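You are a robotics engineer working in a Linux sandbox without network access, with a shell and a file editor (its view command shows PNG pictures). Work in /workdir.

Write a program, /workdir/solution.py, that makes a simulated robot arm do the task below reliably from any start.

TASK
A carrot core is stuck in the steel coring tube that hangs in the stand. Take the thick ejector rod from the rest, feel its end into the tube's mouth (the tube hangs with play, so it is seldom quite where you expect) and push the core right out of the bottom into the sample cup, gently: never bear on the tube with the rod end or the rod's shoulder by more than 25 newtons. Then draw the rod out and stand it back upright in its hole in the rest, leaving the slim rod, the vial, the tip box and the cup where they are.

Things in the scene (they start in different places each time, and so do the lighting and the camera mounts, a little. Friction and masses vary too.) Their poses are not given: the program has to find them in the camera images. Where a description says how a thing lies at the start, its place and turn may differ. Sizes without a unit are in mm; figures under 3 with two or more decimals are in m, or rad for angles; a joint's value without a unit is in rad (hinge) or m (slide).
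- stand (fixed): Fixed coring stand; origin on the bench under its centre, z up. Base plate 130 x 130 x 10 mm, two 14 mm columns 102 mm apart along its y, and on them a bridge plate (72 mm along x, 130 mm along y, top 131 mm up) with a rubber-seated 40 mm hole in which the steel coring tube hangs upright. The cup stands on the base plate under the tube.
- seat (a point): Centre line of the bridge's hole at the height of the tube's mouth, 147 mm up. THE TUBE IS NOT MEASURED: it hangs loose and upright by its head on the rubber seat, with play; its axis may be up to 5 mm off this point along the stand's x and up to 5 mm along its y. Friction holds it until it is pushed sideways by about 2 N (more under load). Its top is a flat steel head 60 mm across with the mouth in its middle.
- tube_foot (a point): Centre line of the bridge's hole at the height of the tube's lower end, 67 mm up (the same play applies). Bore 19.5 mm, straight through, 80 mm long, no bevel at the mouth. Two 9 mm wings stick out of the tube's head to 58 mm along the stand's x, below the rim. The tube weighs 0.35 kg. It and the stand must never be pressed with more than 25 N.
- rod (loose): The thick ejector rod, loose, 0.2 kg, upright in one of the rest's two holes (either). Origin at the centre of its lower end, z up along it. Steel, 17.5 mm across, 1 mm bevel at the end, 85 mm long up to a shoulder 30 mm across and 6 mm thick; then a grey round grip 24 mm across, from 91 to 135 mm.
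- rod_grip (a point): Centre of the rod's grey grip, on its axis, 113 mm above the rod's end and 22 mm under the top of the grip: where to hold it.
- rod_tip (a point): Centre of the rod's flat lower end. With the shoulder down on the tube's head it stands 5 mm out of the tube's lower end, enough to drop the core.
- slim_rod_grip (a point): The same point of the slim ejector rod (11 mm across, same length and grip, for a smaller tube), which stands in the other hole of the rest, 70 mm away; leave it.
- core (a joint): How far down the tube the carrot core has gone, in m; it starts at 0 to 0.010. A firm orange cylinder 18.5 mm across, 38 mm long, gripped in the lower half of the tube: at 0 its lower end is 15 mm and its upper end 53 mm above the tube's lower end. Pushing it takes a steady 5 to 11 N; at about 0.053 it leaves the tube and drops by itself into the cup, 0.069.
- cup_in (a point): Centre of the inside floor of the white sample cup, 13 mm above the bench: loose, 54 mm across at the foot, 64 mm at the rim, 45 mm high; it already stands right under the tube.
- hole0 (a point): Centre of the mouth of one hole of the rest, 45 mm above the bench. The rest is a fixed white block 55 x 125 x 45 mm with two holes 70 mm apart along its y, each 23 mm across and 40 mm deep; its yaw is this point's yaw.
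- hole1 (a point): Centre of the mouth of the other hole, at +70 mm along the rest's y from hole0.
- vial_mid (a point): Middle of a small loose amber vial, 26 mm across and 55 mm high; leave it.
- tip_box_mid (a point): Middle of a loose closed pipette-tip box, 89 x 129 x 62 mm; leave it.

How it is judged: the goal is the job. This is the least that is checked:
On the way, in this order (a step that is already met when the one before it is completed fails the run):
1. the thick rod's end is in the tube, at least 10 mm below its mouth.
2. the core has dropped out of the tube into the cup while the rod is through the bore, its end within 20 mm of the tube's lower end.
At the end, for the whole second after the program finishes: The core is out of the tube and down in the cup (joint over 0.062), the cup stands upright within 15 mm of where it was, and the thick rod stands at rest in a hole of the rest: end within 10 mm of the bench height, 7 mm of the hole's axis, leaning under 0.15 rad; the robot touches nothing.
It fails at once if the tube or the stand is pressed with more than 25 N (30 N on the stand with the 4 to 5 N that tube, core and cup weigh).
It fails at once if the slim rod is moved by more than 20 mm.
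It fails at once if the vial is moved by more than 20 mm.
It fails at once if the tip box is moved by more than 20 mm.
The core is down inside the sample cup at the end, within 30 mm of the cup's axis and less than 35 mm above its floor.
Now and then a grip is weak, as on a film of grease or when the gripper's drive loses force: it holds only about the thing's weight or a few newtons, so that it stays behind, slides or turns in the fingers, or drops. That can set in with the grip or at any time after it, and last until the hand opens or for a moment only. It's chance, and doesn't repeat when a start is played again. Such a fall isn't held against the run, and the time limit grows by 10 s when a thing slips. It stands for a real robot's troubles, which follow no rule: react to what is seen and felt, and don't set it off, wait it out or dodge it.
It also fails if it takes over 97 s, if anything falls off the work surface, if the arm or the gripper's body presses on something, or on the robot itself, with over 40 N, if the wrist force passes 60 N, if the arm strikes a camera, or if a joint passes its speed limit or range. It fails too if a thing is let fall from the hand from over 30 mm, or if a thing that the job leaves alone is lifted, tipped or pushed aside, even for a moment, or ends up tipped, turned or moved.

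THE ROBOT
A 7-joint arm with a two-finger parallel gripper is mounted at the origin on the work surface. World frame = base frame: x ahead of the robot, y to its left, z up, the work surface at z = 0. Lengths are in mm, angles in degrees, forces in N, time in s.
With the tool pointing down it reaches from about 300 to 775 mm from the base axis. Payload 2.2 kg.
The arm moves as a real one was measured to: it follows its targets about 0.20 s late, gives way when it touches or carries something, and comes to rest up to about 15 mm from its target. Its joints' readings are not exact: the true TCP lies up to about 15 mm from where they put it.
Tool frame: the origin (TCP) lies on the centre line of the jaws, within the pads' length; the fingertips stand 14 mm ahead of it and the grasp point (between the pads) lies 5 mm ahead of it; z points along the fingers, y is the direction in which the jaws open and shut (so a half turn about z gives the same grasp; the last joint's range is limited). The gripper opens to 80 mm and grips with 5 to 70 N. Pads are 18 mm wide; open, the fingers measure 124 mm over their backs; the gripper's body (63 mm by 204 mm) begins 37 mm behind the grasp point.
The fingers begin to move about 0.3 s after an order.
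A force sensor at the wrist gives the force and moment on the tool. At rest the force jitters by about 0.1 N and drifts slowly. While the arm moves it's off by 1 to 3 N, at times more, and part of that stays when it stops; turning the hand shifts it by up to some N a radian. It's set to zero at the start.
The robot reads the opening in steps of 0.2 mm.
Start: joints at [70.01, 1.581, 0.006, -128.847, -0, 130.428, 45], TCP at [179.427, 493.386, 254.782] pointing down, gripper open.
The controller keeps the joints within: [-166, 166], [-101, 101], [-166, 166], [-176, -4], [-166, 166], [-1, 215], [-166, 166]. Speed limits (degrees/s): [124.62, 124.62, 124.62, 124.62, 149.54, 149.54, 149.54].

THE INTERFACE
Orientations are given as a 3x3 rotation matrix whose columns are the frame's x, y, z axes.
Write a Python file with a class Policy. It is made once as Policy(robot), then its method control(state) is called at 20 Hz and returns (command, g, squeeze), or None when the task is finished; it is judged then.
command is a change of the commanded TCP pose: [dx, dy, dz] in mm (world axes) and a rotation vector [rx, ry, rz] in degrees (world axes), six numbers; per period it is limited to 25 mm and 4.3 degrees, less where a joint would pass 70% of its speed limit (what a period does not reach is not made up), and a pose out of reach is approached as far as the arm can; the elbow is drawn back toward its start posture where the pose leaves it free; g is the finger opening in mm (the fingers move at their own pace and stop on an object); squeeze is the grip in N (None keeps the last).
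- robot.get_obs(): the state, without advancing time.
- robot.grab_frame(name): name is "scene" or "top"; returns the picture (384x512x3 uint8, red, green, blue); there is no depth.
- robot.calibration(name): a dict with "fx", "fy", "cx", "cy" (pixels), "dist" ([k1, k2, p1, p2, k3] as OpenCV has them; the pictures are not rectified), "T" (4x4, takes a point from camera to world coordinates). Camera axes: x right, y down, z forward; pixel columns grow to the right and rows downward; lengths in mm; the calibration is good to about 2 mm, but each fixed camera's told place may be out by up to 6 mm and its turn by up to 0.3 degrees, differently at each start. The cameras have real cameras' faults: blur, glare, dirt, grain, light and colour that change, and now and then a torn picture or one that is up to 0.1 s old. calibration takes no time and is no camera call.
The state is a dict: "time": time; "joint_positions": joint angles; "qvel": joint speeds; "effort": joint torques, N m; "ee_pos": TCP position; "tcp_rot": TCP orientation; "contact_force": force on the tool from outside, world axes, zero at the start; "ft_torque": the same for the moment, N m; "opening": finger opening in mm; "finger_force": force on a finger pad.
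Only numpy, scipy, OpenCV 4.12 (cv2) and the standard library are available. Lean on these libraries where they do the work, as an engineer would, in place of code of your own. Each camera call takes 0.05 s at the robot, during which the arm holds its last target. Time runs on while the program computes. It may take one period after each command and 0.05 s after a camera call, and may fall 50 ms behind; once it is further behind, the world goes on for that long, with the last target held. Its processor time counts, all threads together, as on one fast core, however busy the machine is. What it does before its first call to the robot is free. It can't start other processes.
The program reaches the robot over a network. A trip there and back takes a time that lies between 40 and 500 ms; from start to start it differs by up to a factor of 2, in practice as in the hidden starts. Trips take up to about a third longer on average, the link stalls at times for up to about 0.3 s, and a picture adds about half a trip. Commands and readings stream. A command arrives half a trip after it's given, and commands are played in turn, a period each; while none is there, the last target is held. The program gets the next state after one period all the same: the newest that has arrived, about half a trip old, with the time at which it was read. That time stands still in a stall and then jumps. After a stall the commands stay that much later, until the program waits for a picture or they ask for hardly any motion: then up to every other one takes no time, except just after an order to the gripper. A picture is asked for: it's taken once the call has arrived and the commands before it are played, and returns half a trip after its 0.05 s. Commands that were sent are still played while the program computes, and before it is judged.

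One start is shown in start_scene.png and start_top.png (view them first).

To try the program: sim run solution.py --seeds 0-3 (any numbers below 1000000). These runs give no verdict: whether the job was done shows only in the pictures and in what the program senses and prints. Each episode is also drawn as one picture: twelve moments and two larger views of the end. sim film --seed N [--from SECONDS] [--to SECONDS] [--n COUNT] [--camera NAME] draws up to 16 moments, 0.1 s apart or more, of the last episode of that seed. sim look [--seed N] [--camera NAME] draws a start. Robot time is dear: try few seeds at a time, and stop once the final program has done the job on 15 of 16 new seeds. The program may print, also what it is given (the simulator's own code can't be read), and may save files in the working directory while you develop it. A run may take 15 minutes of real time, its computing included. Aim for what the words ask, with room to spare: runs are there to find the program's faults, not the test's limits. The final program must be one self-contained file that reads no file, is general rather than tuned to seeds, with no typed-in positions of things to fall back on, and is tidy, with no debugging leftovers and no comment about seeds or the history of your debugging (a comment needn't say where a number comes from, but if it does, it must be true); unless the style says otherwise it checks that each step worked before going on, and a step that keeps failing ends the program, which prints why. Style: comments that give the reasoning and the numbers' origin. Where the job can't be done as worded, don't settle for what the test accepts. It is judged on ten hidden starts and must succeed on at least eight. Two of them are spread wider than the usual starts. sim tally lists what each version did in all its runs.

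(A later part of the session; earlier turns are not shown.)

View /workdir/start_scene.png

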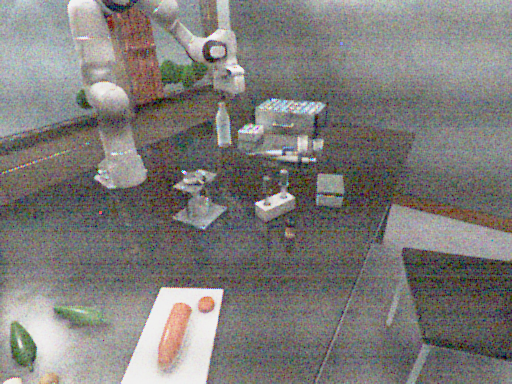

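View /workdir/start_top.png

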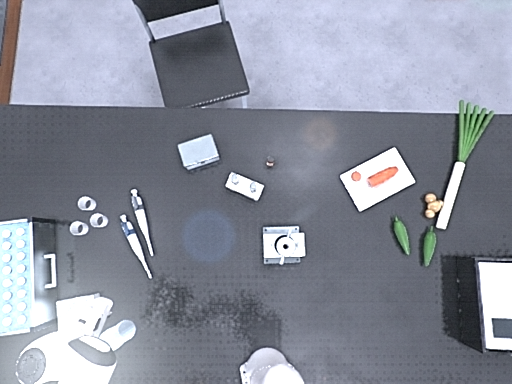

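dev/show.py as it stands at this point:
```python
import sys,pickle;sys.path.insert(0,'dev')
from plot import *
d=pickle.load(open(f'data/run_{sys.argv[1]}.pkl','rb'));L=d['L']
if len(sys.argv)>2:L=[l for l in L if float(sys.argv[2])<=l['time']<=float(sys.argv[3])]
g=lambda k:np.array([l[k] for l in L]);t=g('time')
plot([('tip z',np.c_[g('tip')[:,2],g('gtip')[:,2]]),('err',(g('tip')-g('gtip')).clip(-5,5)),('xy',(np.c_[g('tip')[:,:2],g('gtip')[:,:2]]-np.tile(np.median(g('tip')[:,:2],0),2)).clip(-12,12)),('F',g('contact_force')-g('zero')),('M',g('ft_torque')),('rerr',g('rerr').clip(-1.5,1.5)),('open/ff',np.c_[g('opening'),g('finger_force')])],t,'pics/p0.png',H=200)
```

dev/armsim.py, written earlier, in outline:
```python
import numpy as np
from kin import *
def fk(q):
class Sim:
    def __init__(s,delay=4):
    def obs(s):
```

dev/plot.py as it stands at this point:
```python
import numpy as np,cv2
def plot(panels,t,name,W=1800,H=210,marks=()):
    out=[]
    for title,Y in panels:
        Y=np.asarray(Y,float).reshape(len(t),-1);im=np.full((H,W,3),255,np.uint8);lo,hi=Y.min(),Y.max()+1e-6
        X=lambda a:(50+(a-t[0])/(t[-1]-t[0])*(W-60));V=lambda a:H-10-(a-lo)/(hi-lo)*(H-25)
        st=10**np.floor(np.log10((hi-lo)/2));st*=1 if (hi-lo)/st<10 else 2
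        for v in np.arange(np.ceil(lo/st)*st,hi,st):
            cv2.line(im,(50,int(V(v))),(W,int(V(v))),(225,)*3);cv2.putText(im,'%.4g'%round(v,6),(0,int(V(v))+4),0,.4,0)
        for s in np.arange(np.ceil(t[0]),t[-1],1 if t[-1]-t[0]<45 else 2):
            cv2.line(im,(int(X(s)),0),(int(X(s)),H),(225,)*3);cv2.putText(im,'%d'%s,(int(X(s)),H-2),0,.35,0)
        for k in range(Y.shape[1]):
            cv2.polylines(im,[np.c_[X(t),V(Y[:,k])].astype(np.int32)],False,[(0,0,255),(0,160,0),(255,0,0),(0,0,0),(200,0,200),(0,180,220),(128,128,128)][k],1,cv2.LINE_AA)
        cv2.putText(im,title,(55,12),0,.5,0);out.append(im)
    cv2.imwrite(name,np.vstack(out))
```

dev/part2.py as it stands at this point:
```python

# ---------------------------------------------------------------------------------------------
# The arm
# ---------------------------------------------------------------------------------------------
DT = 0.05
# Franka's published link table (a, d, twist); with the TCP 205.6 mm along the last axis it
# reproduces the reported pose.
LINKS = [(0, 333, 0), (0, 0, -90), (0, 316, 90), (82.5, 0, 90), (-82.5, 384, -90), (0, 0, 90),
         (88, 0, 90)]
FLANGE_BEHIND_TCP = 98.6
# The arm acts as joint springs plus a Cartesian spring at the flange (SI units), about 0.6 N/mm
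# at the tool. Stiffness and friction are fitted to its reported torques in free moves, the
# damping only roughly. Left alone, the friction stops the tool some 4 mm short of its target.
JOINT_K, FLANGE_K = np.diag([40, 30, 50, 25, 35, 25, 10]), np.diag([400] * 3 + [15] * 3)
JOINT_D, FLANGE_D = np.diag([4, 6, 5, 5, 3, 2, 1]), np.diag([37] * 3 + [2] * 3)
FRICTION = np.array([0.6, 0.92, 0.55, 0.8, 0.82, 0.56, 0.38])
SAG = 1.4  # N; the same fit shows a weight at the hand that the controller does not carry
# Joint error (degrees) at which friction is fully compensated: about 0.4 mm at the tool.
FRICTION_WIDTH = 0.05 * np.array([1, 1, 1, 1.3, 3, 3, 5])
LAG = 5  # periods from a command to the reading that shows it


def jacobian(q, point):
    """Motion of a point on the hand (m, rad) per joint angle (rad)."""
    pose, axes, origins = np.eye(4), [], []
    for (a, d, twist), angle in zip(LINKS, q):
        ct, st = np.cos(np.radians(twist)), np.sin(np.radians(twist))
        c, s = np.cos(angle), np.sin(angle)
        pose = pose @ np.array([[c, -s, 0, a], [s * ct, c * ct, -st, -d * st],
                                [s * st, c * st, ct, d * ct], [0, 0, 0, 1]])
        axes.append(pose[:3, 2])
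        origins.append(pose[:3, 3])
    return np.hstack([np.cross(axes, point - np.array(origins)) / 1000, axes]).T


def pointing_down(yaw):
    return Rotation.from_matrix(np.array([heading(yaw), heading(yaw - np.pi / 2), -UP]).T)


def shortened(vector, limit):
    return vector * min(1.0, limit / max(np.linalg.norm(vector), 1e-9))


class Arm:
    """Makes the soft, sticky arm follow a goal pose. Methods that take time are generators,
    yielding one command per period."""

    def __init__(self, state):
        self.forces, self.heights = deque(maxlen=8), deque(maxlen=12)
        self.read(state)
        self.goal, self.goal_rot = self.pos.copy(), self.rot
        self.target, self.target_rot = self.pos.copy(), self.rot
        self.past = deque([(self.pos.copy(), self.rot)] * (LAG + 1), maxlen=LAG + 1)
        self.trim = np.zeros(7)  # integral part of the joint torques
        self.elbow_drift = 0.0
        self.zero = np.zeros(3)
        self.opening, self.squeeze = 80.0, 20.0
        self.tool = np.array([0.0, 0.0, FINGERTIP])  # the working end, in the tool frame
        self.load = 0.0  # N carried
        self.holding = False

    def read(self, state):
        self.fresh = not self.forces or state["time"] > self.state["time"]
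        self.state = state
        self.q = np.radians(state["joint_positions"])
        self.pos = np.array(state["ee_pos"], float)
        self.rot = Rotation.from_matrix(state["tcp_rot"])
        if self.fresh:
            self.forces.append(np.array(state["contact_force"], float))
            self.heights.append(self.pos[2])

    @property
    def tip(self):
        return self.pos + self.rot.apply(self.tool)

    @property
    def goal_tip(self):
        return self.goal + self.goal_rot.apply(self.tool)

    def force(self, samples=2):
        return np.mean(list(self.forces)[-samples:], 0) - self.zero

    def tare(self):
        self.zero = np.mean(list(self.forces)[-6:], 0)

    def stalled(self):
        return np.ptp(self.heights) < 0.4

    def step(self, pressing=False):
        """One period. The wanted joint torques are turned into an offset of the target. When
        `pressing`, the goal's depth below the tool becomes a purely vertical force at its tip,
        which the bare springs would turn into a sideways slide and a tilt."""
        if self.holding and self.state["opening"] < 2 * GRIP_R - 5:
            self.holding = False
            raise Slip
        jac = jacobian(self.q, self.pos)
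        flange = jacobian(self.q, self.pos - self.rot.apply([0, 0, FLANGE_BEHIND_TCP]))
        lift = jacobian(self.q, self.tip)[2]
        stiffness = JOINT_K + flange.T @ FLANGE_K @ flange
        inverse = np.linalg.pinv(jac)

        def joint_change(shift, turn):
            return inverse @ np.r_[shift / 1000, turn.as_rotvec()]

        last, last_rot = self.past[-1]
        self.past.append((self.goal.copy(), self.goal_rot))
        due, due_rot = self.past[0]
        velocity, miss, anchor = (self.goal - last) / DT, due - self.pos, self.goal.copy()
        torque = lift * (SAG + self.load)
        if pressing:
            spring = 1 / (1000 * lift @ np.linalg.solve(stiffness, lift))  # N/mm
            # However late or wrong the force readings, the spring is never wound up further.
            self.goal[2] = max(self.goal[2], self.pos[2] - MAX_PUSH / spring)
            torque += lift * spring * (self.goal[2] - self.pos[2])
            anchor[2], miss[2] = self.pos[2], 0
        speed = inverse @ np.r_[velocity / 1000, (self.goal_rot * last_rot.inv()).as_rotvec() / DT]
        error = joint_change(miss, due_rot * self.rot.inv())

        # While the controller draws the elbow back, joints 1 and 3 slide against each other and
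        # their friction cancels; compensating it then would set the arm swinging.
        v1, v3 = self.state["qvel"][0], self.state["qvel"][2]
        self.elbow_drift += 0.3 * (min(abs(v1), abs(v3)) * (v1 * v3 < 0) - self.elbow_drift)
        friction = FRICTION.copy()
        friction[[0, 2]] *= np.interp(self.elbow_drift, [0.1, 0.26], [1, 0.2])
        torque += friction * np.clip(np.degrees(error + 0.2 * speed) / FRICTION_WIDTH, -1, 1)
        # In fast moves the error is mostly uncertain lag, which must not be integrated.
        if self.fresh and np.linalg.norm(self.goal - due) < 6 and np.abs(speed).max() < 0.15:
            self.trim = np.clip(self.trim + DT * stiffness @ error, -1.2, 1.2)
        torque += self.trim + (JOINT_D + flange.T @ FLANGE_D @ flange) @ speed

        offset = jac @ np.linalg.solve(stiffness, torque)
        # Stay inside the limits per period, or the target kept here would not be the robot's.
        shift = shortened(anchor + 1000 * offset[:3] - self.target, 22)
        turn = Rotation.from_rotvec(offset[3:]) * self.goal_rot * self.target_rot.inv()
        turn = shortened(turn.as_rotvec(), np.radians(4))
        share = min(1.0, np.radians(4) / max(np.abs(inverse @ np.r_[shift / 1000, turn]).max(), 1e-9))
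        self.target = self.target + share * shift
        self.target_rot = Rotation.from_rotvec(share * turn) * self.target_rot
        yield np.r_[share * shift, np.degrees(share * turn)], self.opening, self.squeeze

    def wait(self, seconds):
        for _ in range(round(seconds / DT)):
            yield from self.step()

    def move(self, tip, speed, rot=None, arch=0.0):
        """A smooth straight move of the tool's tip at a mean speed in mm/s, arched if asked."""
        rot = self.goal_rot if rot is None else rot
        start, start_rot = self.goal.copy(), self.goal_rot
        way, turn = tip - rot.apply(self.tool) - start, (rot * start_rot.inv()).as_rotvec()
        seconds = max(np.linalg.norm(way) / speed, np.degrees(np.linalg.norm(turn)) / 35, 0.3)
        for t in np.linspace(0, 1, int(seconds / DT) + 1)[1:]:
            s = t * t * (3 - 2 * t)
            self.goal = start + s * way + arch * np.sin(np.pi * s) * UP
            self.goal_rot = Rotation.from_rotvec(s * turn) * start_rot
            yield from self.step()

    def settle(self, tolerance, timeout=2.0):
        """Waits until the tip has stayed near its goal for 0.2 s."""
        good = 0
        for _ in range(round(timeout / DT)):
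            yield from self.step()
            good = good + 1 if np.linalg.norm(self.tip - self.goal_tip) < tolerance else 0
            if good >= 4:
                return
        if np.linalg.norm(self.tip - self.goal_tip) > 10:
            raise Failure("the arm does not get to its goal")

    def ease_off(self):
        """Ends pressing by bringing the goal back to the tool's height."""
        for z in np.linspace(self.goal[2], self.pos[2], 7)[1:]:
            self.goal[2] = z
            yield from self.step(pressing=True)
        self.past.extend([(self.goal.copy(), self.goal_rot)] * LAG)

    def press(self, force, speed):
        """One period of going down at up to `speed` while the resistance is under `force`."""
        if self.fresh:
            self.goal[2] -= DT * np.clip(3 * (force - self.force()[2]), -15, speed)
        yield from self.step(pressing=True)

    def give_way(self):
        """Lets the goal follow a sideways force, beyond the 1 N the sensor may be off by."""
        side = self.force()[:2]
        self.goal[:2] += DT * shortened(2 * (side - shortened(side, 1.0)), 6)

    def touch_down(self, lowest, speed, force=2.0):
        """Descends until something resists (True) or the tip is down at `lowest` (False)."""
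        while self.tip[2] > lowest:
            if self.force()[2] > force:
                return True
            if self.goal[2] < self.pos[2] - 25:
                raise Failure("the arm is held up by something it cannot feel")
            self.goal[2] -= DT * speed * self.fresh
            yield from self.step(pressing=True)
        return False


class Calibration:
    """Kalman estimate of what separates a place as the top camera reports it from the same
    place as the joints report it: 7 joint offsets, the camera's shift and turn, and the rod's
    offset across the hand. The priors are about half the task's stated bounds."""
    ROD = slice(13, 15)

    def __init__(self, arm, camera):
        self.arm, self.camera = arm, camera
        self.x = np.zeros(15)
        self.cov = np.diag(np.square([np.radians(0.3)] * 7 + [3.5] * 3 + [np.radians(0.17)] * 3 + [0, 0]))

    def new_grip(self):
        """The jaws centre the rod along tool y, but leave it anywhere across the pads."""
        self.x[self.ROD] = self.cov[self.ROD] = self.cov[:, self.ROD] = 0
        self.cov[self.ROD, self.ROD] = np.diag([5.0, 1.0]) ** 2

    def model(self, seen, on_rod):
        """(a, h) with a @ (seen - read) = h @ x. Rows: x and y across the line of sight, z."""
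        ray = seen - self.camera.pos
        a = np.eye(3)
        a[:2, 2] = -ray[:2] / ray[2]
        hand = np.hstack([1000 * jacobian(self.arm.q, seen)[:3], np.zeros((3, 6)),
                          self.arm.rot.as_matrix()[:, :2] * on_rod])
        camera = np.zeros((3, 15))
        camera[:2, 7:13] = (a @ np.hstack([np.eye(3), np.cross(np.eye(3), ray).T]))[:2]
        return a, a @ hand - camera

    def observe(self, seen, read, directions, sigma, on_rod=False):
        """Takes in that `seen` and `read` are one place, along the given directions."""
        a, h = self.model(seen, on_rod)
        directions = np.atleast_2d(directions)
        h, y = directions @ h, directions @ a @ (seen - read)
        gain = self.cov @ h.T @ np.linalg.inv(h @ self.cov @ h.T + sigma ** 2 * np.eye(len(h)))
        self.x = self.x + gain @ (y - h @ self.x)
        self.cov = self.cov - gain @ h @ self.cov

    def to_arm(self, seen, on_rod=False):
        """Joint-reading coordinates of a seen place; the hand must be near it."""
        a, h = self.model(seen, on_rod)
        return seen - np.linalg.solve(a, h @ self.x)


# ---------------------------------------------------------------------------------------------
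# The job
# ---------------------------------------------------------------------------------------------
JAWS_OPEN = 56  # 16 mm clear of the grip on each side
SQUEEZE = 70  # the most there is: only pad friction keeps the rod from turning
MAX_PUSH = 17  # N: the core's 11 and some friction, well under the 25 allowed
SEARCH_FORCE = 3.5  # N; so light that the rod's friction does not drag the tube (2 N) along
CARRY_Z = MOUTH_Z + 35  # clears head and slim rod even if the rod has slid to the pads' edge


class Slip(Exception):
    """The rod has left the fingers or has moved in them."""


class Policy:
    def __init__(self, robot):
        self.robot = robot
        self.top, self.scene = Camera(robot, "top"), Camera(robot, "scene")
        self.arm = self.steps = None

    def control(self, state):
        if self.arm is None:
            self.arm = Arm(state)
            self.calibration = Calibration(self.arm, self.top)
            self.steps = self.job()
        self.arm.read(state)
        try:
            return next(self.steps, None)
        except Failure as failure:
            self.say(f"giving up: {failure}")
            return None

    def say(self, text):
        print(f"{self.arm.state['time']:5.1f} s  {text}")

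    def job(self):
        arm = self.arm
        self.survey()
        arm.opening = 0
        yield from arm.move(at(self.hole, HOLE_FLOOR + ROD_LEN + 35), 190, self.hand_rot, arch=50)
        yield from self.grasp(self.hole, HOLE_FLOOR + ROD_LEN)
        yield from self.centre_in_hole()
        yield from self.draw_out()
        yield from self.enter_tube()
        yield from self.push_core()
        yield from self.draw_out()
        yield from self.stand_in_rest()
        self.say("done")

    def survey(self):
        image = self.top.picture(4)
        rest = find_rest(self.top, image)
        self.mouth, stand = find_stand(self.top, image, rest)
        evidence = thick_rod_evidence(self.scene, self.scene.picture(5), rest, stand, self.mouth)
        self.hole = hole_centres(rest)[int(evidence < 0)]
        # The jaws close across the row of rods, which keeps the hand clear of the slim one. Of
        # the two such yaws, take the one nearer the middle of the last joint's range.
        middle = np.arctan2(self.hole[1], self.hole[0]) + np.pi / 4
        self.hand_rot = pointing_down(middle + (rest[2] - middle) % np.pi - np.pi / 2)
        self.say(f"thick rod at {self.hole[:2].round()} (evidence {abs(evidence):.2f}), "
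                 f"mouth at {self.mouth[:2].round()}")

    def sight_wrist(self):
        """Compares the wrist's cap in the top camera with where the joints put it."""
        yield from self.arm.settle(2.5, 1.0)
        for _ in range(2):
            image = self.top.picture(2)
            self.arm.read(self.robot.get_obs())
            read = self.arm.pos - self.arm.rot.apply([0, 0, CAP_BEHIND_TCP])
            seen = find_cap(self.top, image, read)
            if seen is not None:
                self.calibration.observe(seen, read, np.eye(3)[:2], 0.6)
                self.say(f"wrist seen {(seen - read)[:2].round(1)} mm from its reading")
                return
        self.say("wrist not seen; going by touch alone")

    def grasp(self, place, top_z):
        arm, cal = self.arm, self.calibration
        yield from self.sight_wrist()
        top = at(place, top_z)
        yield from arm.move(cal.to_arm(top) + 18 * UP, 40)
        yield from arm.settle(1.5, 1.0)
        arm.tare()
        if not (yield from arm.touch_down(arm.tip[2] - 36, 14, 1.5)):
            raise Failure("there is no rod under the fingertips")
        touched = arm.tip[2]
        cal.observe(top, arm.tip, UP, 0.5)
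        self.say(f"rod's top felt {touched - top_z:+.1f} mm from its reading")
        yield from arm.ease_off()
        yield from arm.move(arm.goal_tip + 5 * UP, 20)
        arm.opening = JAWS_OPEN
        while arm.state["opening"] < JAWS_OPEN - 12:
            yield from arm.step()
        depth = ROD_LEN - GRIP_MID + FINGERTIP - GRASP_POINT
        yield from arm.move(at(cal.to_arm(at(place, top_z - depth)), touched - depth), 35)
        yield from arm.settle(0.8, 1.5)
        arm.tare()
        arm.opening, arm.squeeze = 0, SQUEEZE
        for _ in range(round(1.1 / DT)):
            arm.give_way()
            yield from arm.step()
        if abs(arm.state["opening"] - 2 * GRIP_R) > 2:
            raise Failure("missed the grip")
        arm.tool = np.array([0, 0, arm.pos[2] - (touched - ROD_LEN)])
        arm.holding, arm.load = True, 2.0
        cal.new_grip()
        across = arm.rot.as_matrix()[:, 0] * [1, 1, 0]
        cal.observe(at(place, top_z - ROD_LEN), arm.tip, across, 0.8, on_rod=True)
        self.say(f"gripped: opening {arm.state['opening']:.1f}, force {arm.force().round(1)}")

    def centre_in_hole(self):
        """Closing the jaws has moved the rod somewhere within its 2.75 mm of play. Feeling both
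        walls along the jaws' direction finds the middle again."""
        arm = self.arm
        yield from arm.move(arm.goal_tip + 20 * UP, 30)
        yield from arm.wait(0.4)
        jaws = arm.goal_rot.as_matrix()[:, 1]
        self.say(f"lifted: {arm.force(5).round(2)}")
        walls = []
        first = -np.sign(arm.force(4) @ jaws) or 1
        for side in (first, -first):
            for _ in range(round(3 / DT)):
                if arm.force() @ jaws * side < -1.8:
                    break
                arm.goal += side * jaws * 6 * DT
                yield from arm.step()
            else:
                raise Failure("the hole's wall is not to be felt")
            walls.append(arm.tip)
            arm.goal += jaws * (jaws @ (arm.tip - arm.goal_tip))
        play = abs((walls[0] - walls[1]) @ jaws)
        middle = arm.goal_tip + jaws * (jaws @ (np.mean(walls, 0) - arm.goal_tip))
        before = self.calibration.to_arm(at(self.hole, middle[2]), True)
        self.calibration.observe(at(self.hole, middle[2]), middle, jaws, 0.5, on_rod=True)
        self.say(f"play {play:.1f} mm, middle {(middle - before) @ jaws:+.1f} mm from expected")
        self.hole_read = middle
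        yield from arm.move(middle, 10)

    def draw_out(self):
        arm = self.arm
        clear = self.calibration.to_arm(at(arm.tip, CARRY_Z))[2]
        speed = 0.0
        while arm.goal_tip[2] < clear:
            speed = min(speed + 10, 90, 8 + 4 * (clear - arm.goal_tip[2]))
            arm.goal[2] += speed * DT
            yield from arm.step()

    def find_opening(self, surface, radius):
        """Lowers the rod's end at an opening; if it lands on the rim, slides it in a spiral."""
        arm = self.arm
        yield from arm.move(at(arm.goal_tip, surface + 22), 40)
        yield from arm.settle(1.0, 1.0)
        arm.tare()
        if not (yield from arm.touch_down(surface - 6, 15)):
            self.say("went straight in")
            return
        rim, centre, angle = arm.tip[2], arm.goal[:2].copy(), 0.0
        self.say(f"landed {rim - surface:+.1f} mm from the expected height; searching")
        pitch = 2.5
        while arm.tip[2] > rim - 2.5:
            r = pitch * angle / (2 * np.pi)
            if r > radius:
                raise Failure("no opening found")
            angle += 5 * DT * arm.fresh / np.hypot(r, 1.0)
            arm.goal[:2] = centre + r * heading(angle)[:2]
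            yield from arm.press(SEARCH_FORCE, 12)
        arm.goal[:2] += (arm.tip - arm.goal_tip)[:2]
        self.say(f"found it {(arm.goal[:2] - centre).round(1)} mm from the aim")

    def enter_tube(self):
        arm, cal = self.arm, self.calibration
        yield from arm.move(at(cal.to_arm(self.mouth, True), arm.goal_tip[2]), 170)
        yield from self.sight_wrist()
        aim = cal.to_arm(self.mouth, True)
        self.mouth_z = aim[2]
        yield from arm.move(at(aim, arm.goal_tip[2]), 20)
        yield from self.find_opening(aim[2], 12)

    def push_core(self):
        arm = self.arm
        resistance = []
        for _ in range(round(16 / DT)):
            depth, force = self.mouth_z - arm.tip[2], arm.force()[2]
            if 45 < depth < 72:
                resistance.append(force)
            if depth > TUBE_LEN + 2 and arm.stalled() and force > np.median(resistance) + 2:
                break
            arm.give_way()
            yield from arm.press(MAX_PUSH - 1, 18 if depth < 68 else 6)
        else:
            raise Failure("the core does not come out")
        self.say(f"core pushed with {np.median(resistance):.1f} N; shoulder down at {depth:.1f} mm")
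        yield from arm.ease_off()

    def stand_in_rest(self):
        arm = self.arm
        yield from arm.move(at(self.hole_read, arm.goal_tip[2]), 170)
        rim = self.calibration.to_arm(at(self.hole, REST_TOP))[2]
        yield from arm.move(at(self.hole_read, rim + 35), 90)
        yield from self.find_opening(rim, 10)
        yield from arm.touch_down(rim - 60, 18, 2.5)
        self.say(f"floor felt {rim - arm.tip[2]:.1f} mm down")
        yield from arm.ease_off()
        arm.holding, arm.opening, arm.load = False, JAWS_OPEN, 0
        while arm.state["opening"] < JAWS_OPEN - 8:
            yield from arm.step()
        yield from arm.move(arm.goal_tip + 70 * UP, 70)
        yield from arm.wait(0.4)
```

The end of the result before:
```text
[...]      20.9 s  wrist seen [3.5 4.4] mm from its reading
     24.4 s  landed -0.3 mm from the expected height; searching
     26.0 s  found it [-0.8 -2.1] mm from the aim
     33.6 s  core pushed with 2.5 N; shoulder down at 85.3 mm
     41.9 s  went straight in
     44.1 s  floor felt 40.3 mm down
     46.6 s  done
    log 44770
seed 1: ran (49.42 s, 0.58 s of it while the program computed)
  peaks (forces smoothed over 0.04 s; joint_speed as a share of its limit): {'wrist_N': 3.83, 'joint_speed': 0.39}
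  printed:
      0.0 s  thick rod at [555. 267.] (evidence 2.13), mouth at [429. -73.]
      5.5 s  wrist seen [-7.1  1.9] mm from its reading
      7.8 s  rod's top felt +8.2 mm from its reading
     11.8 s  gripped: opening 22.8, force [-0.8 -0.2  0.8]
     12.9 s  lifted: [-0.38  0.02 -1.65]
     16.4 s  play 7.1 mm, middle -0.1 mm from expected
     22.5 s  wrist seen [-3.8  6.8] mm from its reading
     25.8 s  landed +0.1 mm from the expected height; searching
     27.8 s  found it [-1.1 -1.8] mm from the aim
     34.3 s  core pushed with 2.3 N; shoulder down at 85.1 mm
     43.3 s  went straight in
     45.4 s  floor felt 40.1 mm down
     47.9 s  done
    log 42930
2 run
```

```bash
cd /workdir; python3 dev/show.py 44770 20 37; cp pics/p0.png pics/p1.png; python3 dev/show.py 44770 5 20; ls -t pics | head -5
```

View /workdir/pics/p1.png

View /workdir/pics/p0.png

```text
p0.png
p1.png
film_44_1.png
film_44_0.png
z.png
```

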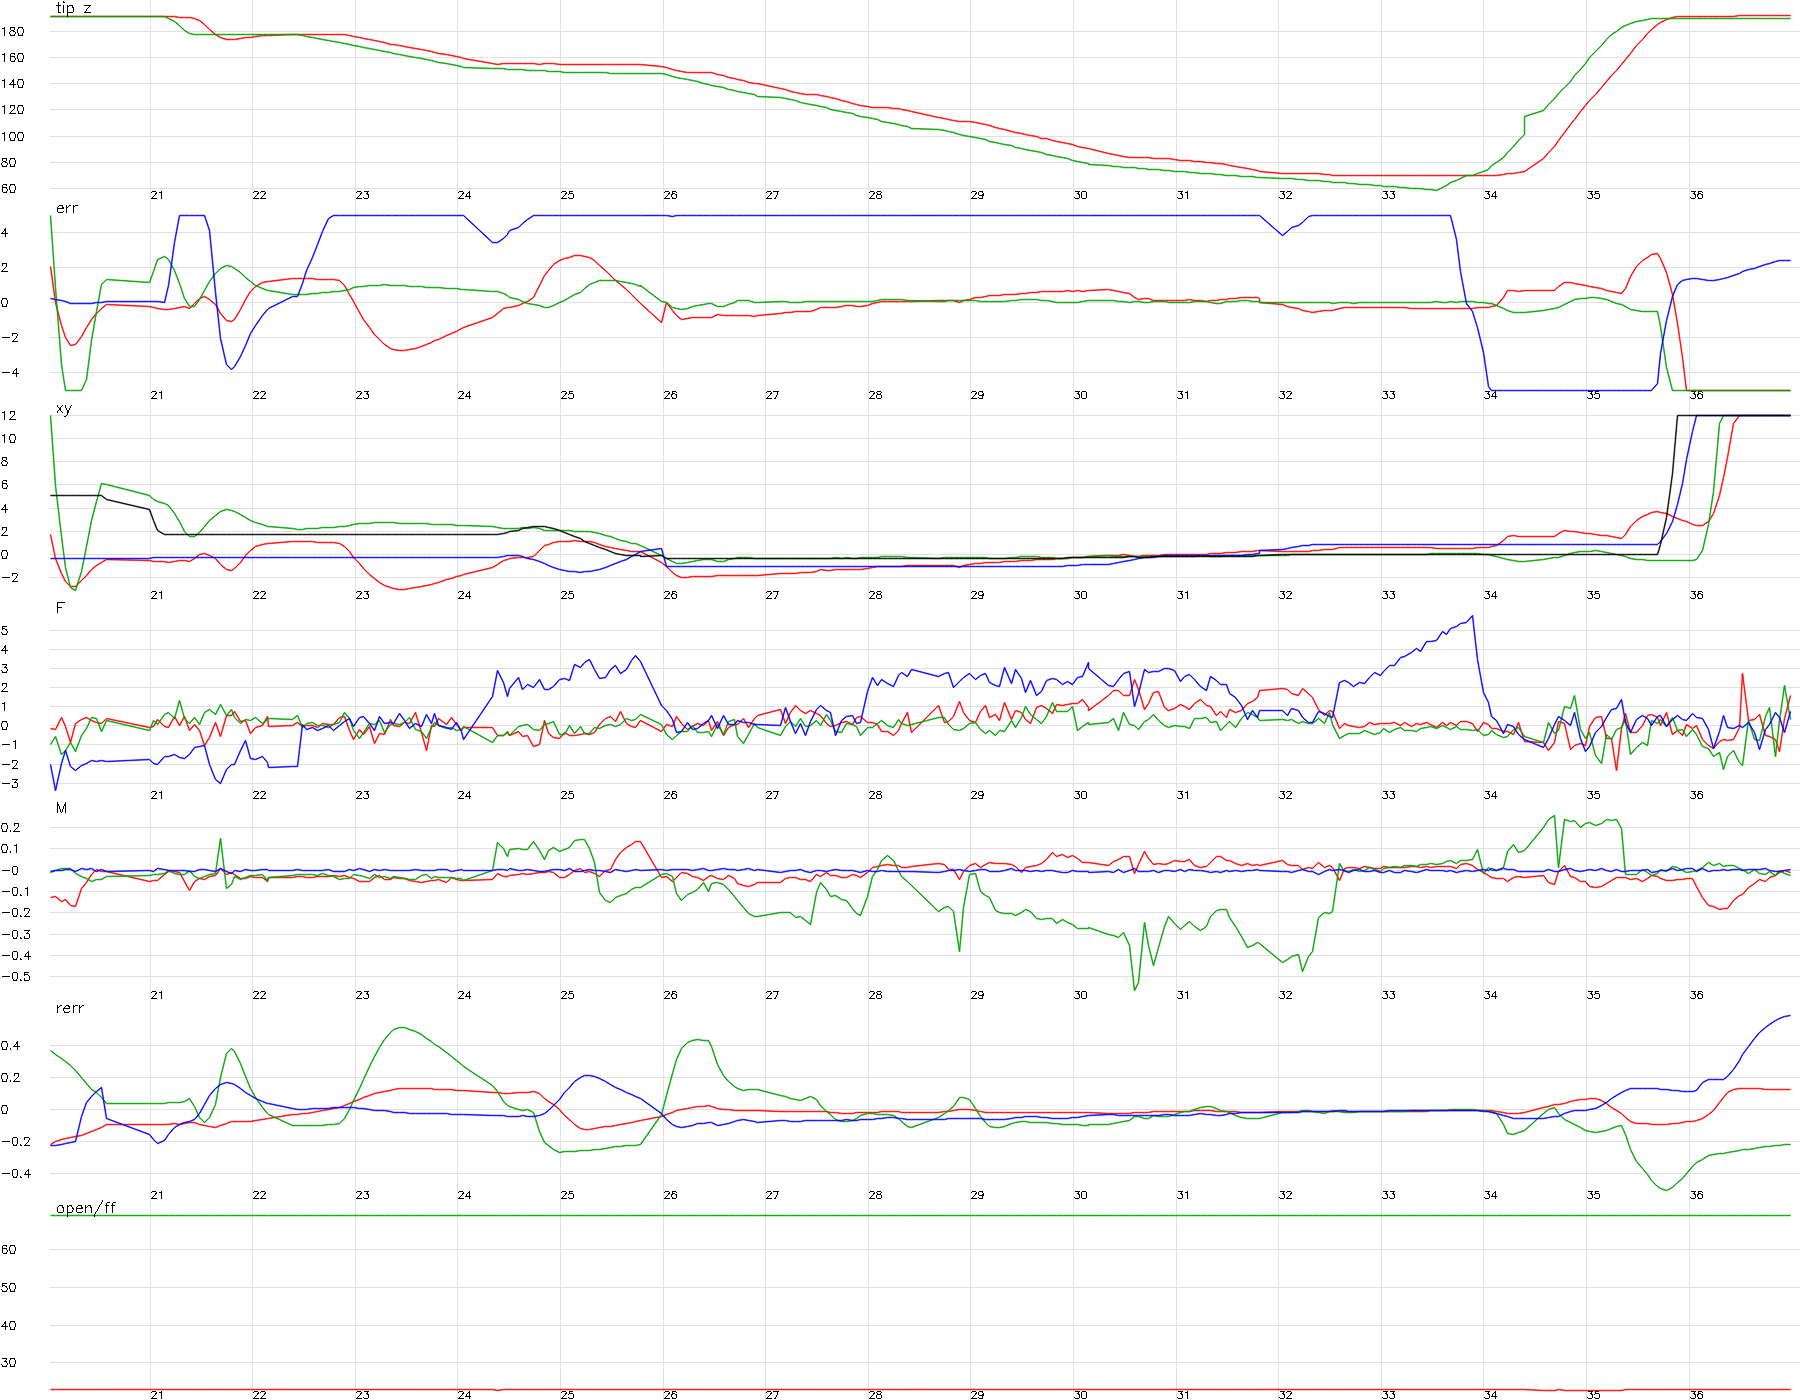

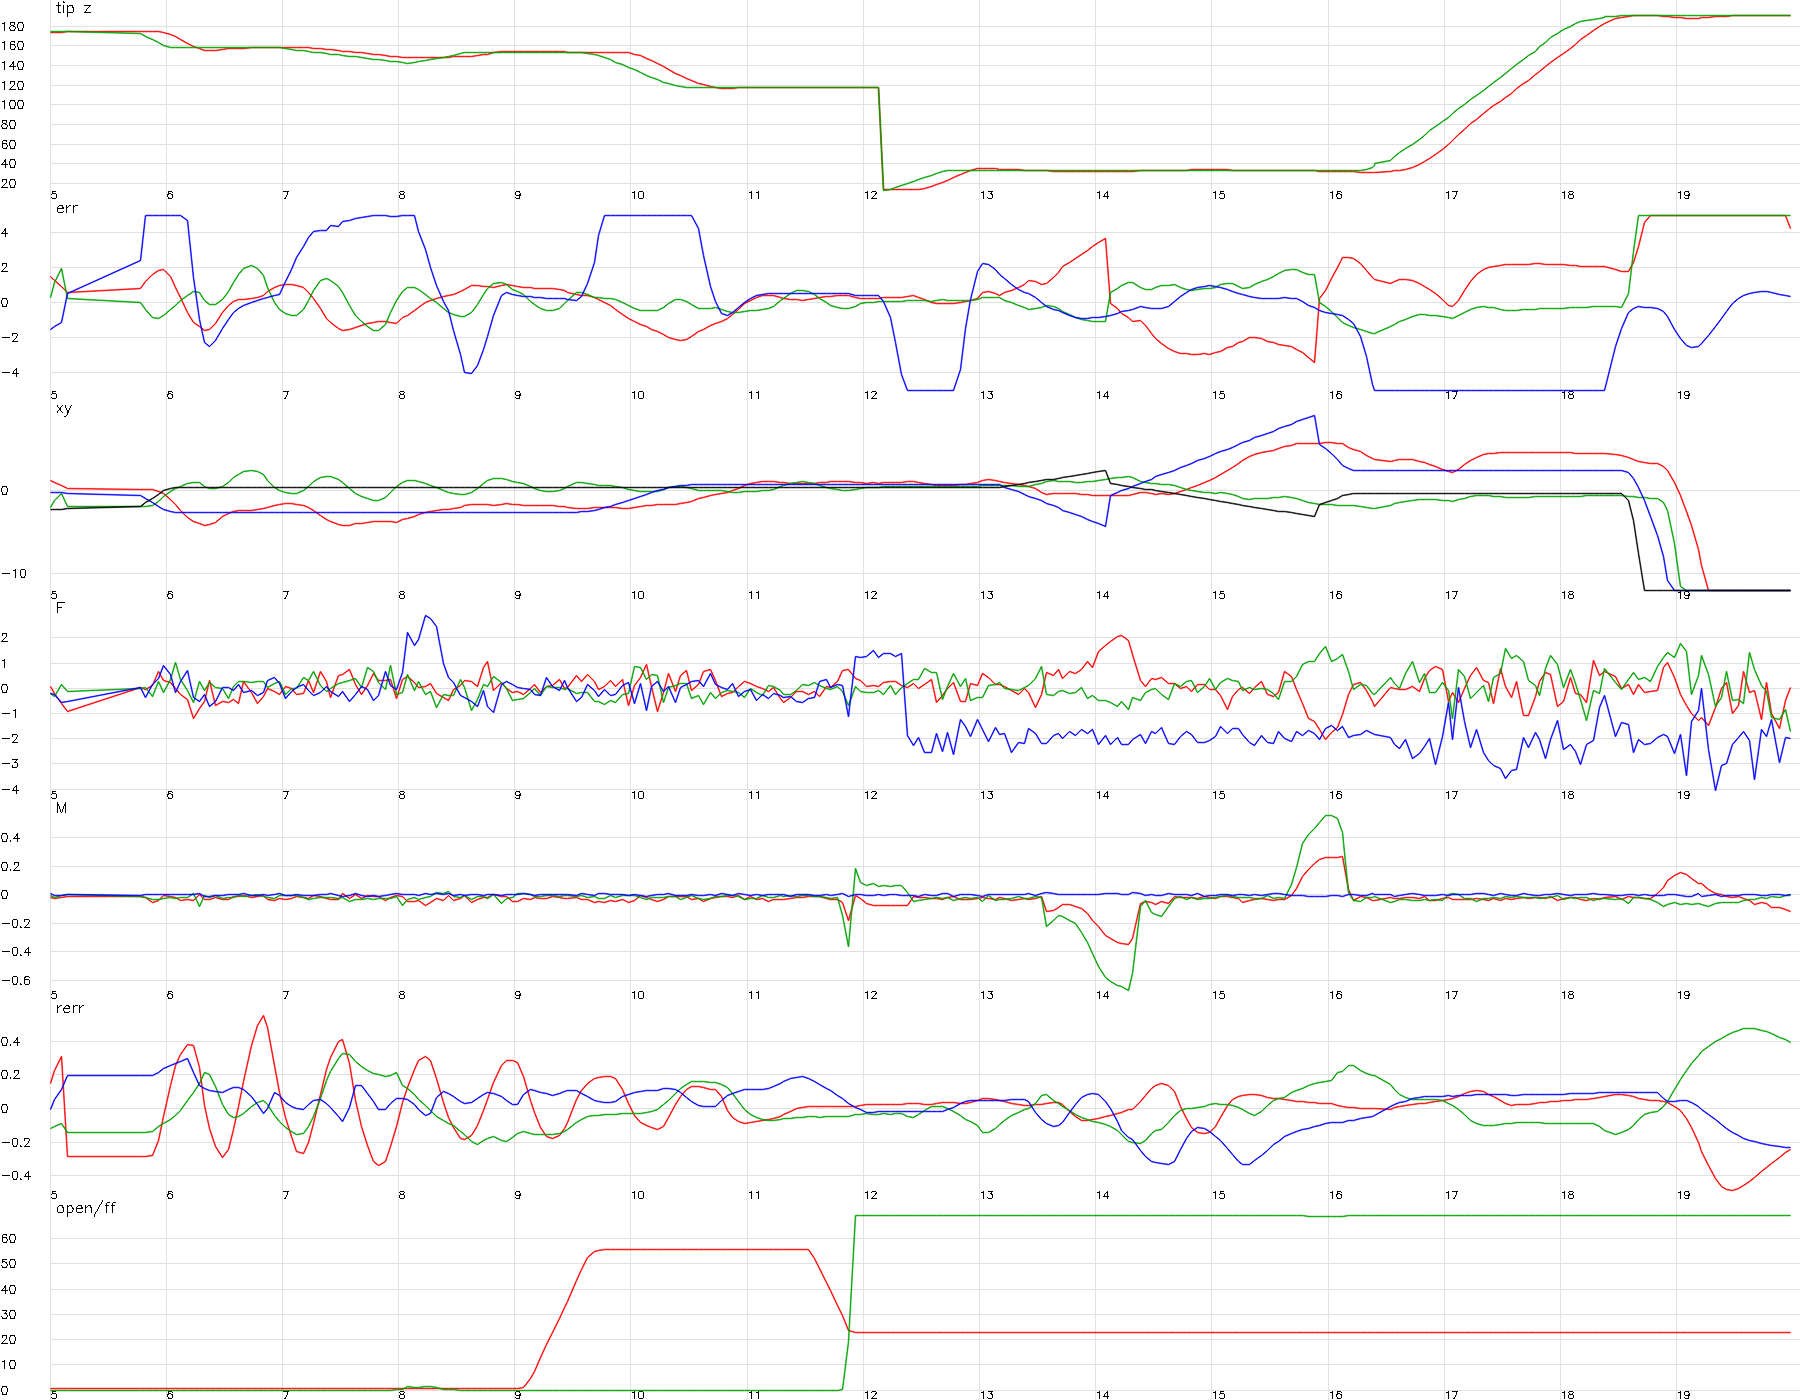

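View /workdir/pics/film_44_0.png

```bash
cd /workdir; cat > dev/s2.py <<'E'
import sys;sys.path.insert(0,'dev')
from armsim import *;from plot import *
from multiprocessing import Pool
src=open('dev/part1.py').read()+open('dev/part2.py').read()
def run(a):
    reps,delay,hole,mouth=a;s=src
    for x,y in reps:
        assert x in s,x;s=s.replace(x,y)
    M={};exec(s,M);sim=Sim(delay);arm=M['Arm'](sim.obs());UP=M['UP'];at=M['at'];L=[];ph=[0]
    def job():
        yield from arm.move(at(hole,175),190,M['pointing_down'](1.1),arch=50);yield from arm.wait(.5)
        yield from arm.move(at(hole,158),40);yield from arm.wait(.5);ph[0]=1
        yield from arm.touch_down(138,14,50);ph[0]=0;yield from arm.ease_off()
        yield from arm.move(at(hole,110),35);yield from arm.wait(.6);ph[0]=2;yield from arm.wait(1);ph[0]=0
        arm.tool=np.array([0,0,118.]);yield from arm.move(at(hole,182),70);yield from arm.move(at(mouth,182),170);yield from arm.wait(.8)
        yield from arm.move(at(mouth,169),40);yield from arm.wait(.6);arm.tare()
        def ext(p,R,v):
            n=max(0,20*(147-p[2])-.1*v[2]) if p[2]<147 else 0
            return np.r_[-.3*n*v[:2]/(np.linalg.norm(v[:2])+1),n]
        sim.ext=ext;ph[0]=3
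        yield from arm.touch_down(140,15);c=arm.goal[:2].copy();an=0;ph[0]=4
        for i in range(160):
            r=2.5*an/2/np.pi;an+=5*.05/np.hypot(r,1);arm.goal[:2]=c+r*M['heading'](an)[:2];yield from arm.press(3.5,12)
    for c,g,sq in job():
        sim.step(c);arm.read(sim.obs());d=arm.past[max(0,5-delay)];L.append(np.r_[arm.tip-d[0]-d[1].apply(arm.tool),sim.F[2],ph[0]])
    return np.array(L)
A=[("torque += lift * spring * (self.goal[2] - self.pos[2])\n            anchor[2], miss[2] = self.pos[2], 0","torque += lift * spring * miss[2]\n            anchor[2] -= miss[2]\n            miss[2] = 0")]
a=src.index("        v1, v3 = ");b=src.index("        torque += friction *")
Bq=lambda k,T:[(src[a:b],f"""        qv=np.radians(self.state['qvel']);self.elbow_drift = self.elbow_drift+0.3*(qv-inverse@(jac@qv)-self.elbow_drift);friction=FRICTION*{k}\n"""),("error + 0.2 * speed",f"error + 0.2 * speed+{T}*self.elbow_drift")]
O=[[],A,A+[("friction[[0, 2]]","friction[[0, 2, 4]]")],A+Bq(1,.2),A+Bq(1,.6),A+Bq(1,1.5),A+Bq(.9,1.5),A+Bq(1,1.5)+[("0.2 * speed","0.1 * speed")]]
C=[(4,[635,172],[565,-70]),(5,[450,250],[430,-200]),(6,[550,100],[640,-150])]
if __name__=='__main__':
  with Pool(4) as p:Rs=p.map(run,[(o,*c) for o in O for c in C])
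  for i,o in enumerate(O):print(i,[np.array([np.sqrt((r[r[:,4]==k,:2]**2).sum(1).mean()) for k in(1,2,3,4)]).round(1) for r in Rs[3*i:3*i+3]])
  plot([(str(i),r[:,:4].clip(-4,5)) for i,r in enumerate(Rs[::3])],np.arange(len(Rs[0]))*.05,'pics/p0.png',H=170)
E
export OMP_NUM_THREADS=1 OPENBLAS_NUM_THREADS=1; python3 dev/s2.py
```

View /workdir/pics/p0.png

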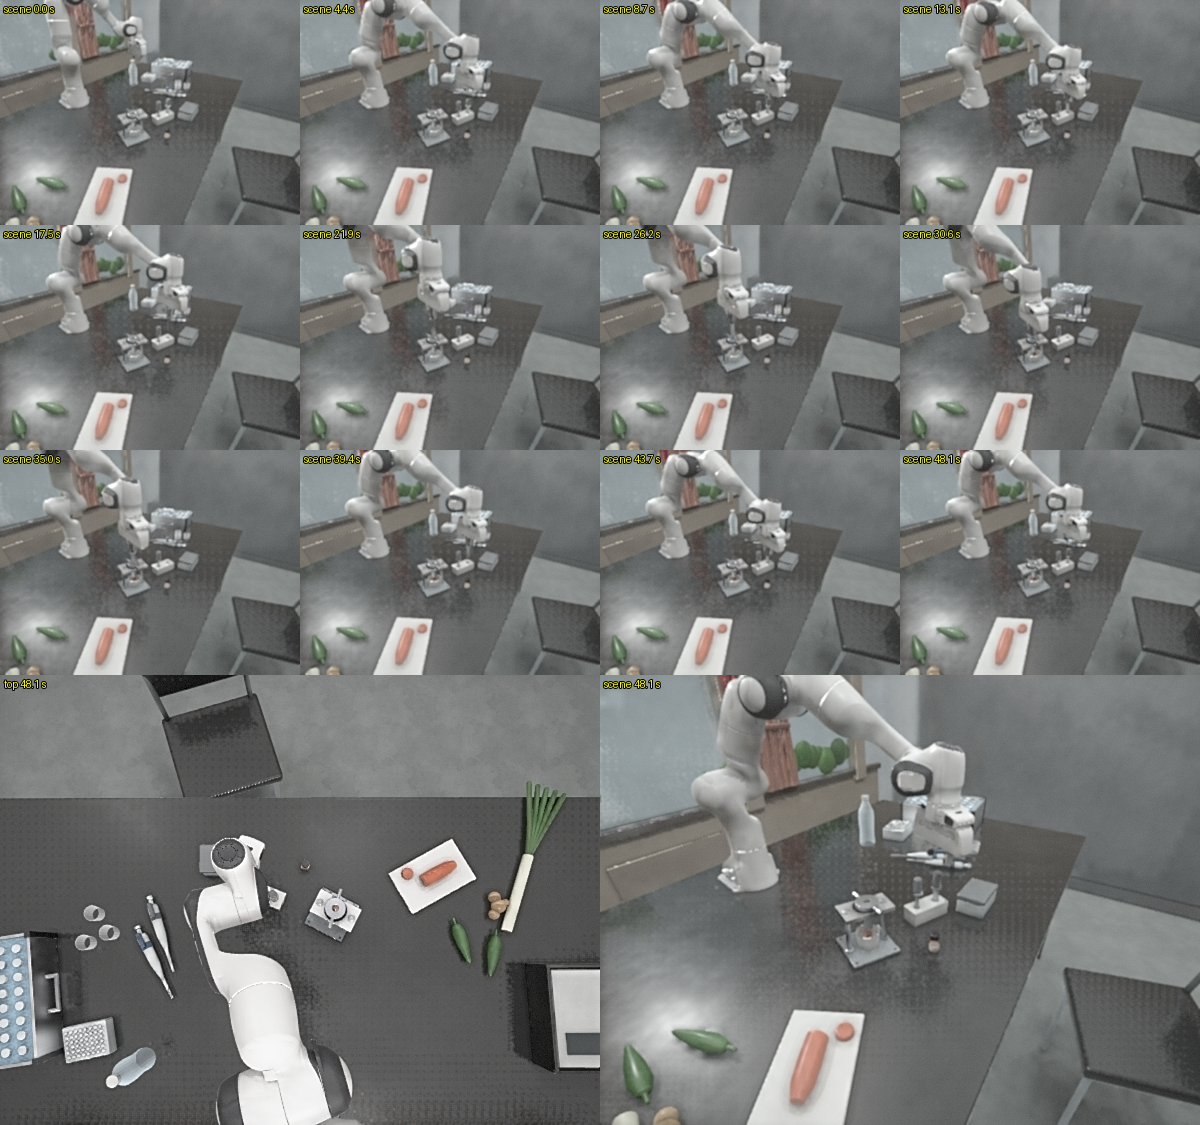

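```text
0 [array([1.6, 0.6, 1. , 0.9]), array([1.6, 0.9, 1.6, 1.1]), array([1.7, 1.2, 1.8, 1.4])]
1 [array([1.4, 0.5, 0.6, 1. ]), array([1. , 0.6, 0.8, 1.1]), array([1.1, 0.8, 1.2, 1.5])]
2 [array([1.1, 0.5, 0.7, 1.1]), array([1.1, 0.6, 0.9, 1.3]), array([1.3, 0.8, 1.5, 1.6])]
3 [array([0.7, 0.5, 0.6, 1. ]), array([1. , 0.7, 0.6, 1.1]), array([1.1, 0.8, 1.3, 1.5])]
4 [array([0.7, 0.3, 0.6, 1.5]), array([1. , 0.7, 0.6, 1.4]), array([0.9, 0.8, 1. , 1.8])]
5 [array([1.2, 0.3, 0.6, 1.5]), array([1. , 0.6, 0.6, 1.6]), array([1.7, 0.9, 1.4, 2.1])]
6 [array([1.1, 0.7, 0.7, 1.8]), array([0.9, 0.9, 0.8, 1.8]), array([1.2, 1.2, 1.5, 2.4])]
7 [array([1.4, 0.4, 0.8, 1.6]), array([1.5, 0.7, 0.7, 1.5]), array([1.8, 0.8, 1.8, 2.1])]
Traceback (most recent call last):
  File "/workdir/dev/s2.py", line 35, in <module>
    plot([(str(i),r[:,:4].clip(-4,5)) for i,r in enumerate(Rs[::3])],np.arange(len(Rs[0]))*.05,'pics/p0.png',H=170)
    ~~~~^^^^^^^^^^^^^^^^^^^^^^^^^^^^^^^^^^^^^^^^^^^^^^^^^^^^^^^^^^^^^^^^^^^^^^^^^^^^^^^^^^^^^^^^^^^^^^^^^^^^^^^^^^^
  File "/workdir/dev/plot.py", line 5, in plot
    Y=np.asarray(Y,float).reshape(len(t),-1);im=np.full((H,W,3),255,np.uint8);lo,hi=Y.min(),Y.max()+1e-6
ValueError: cannot reshape array of size 1928 into shape (481,newaxis)
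```

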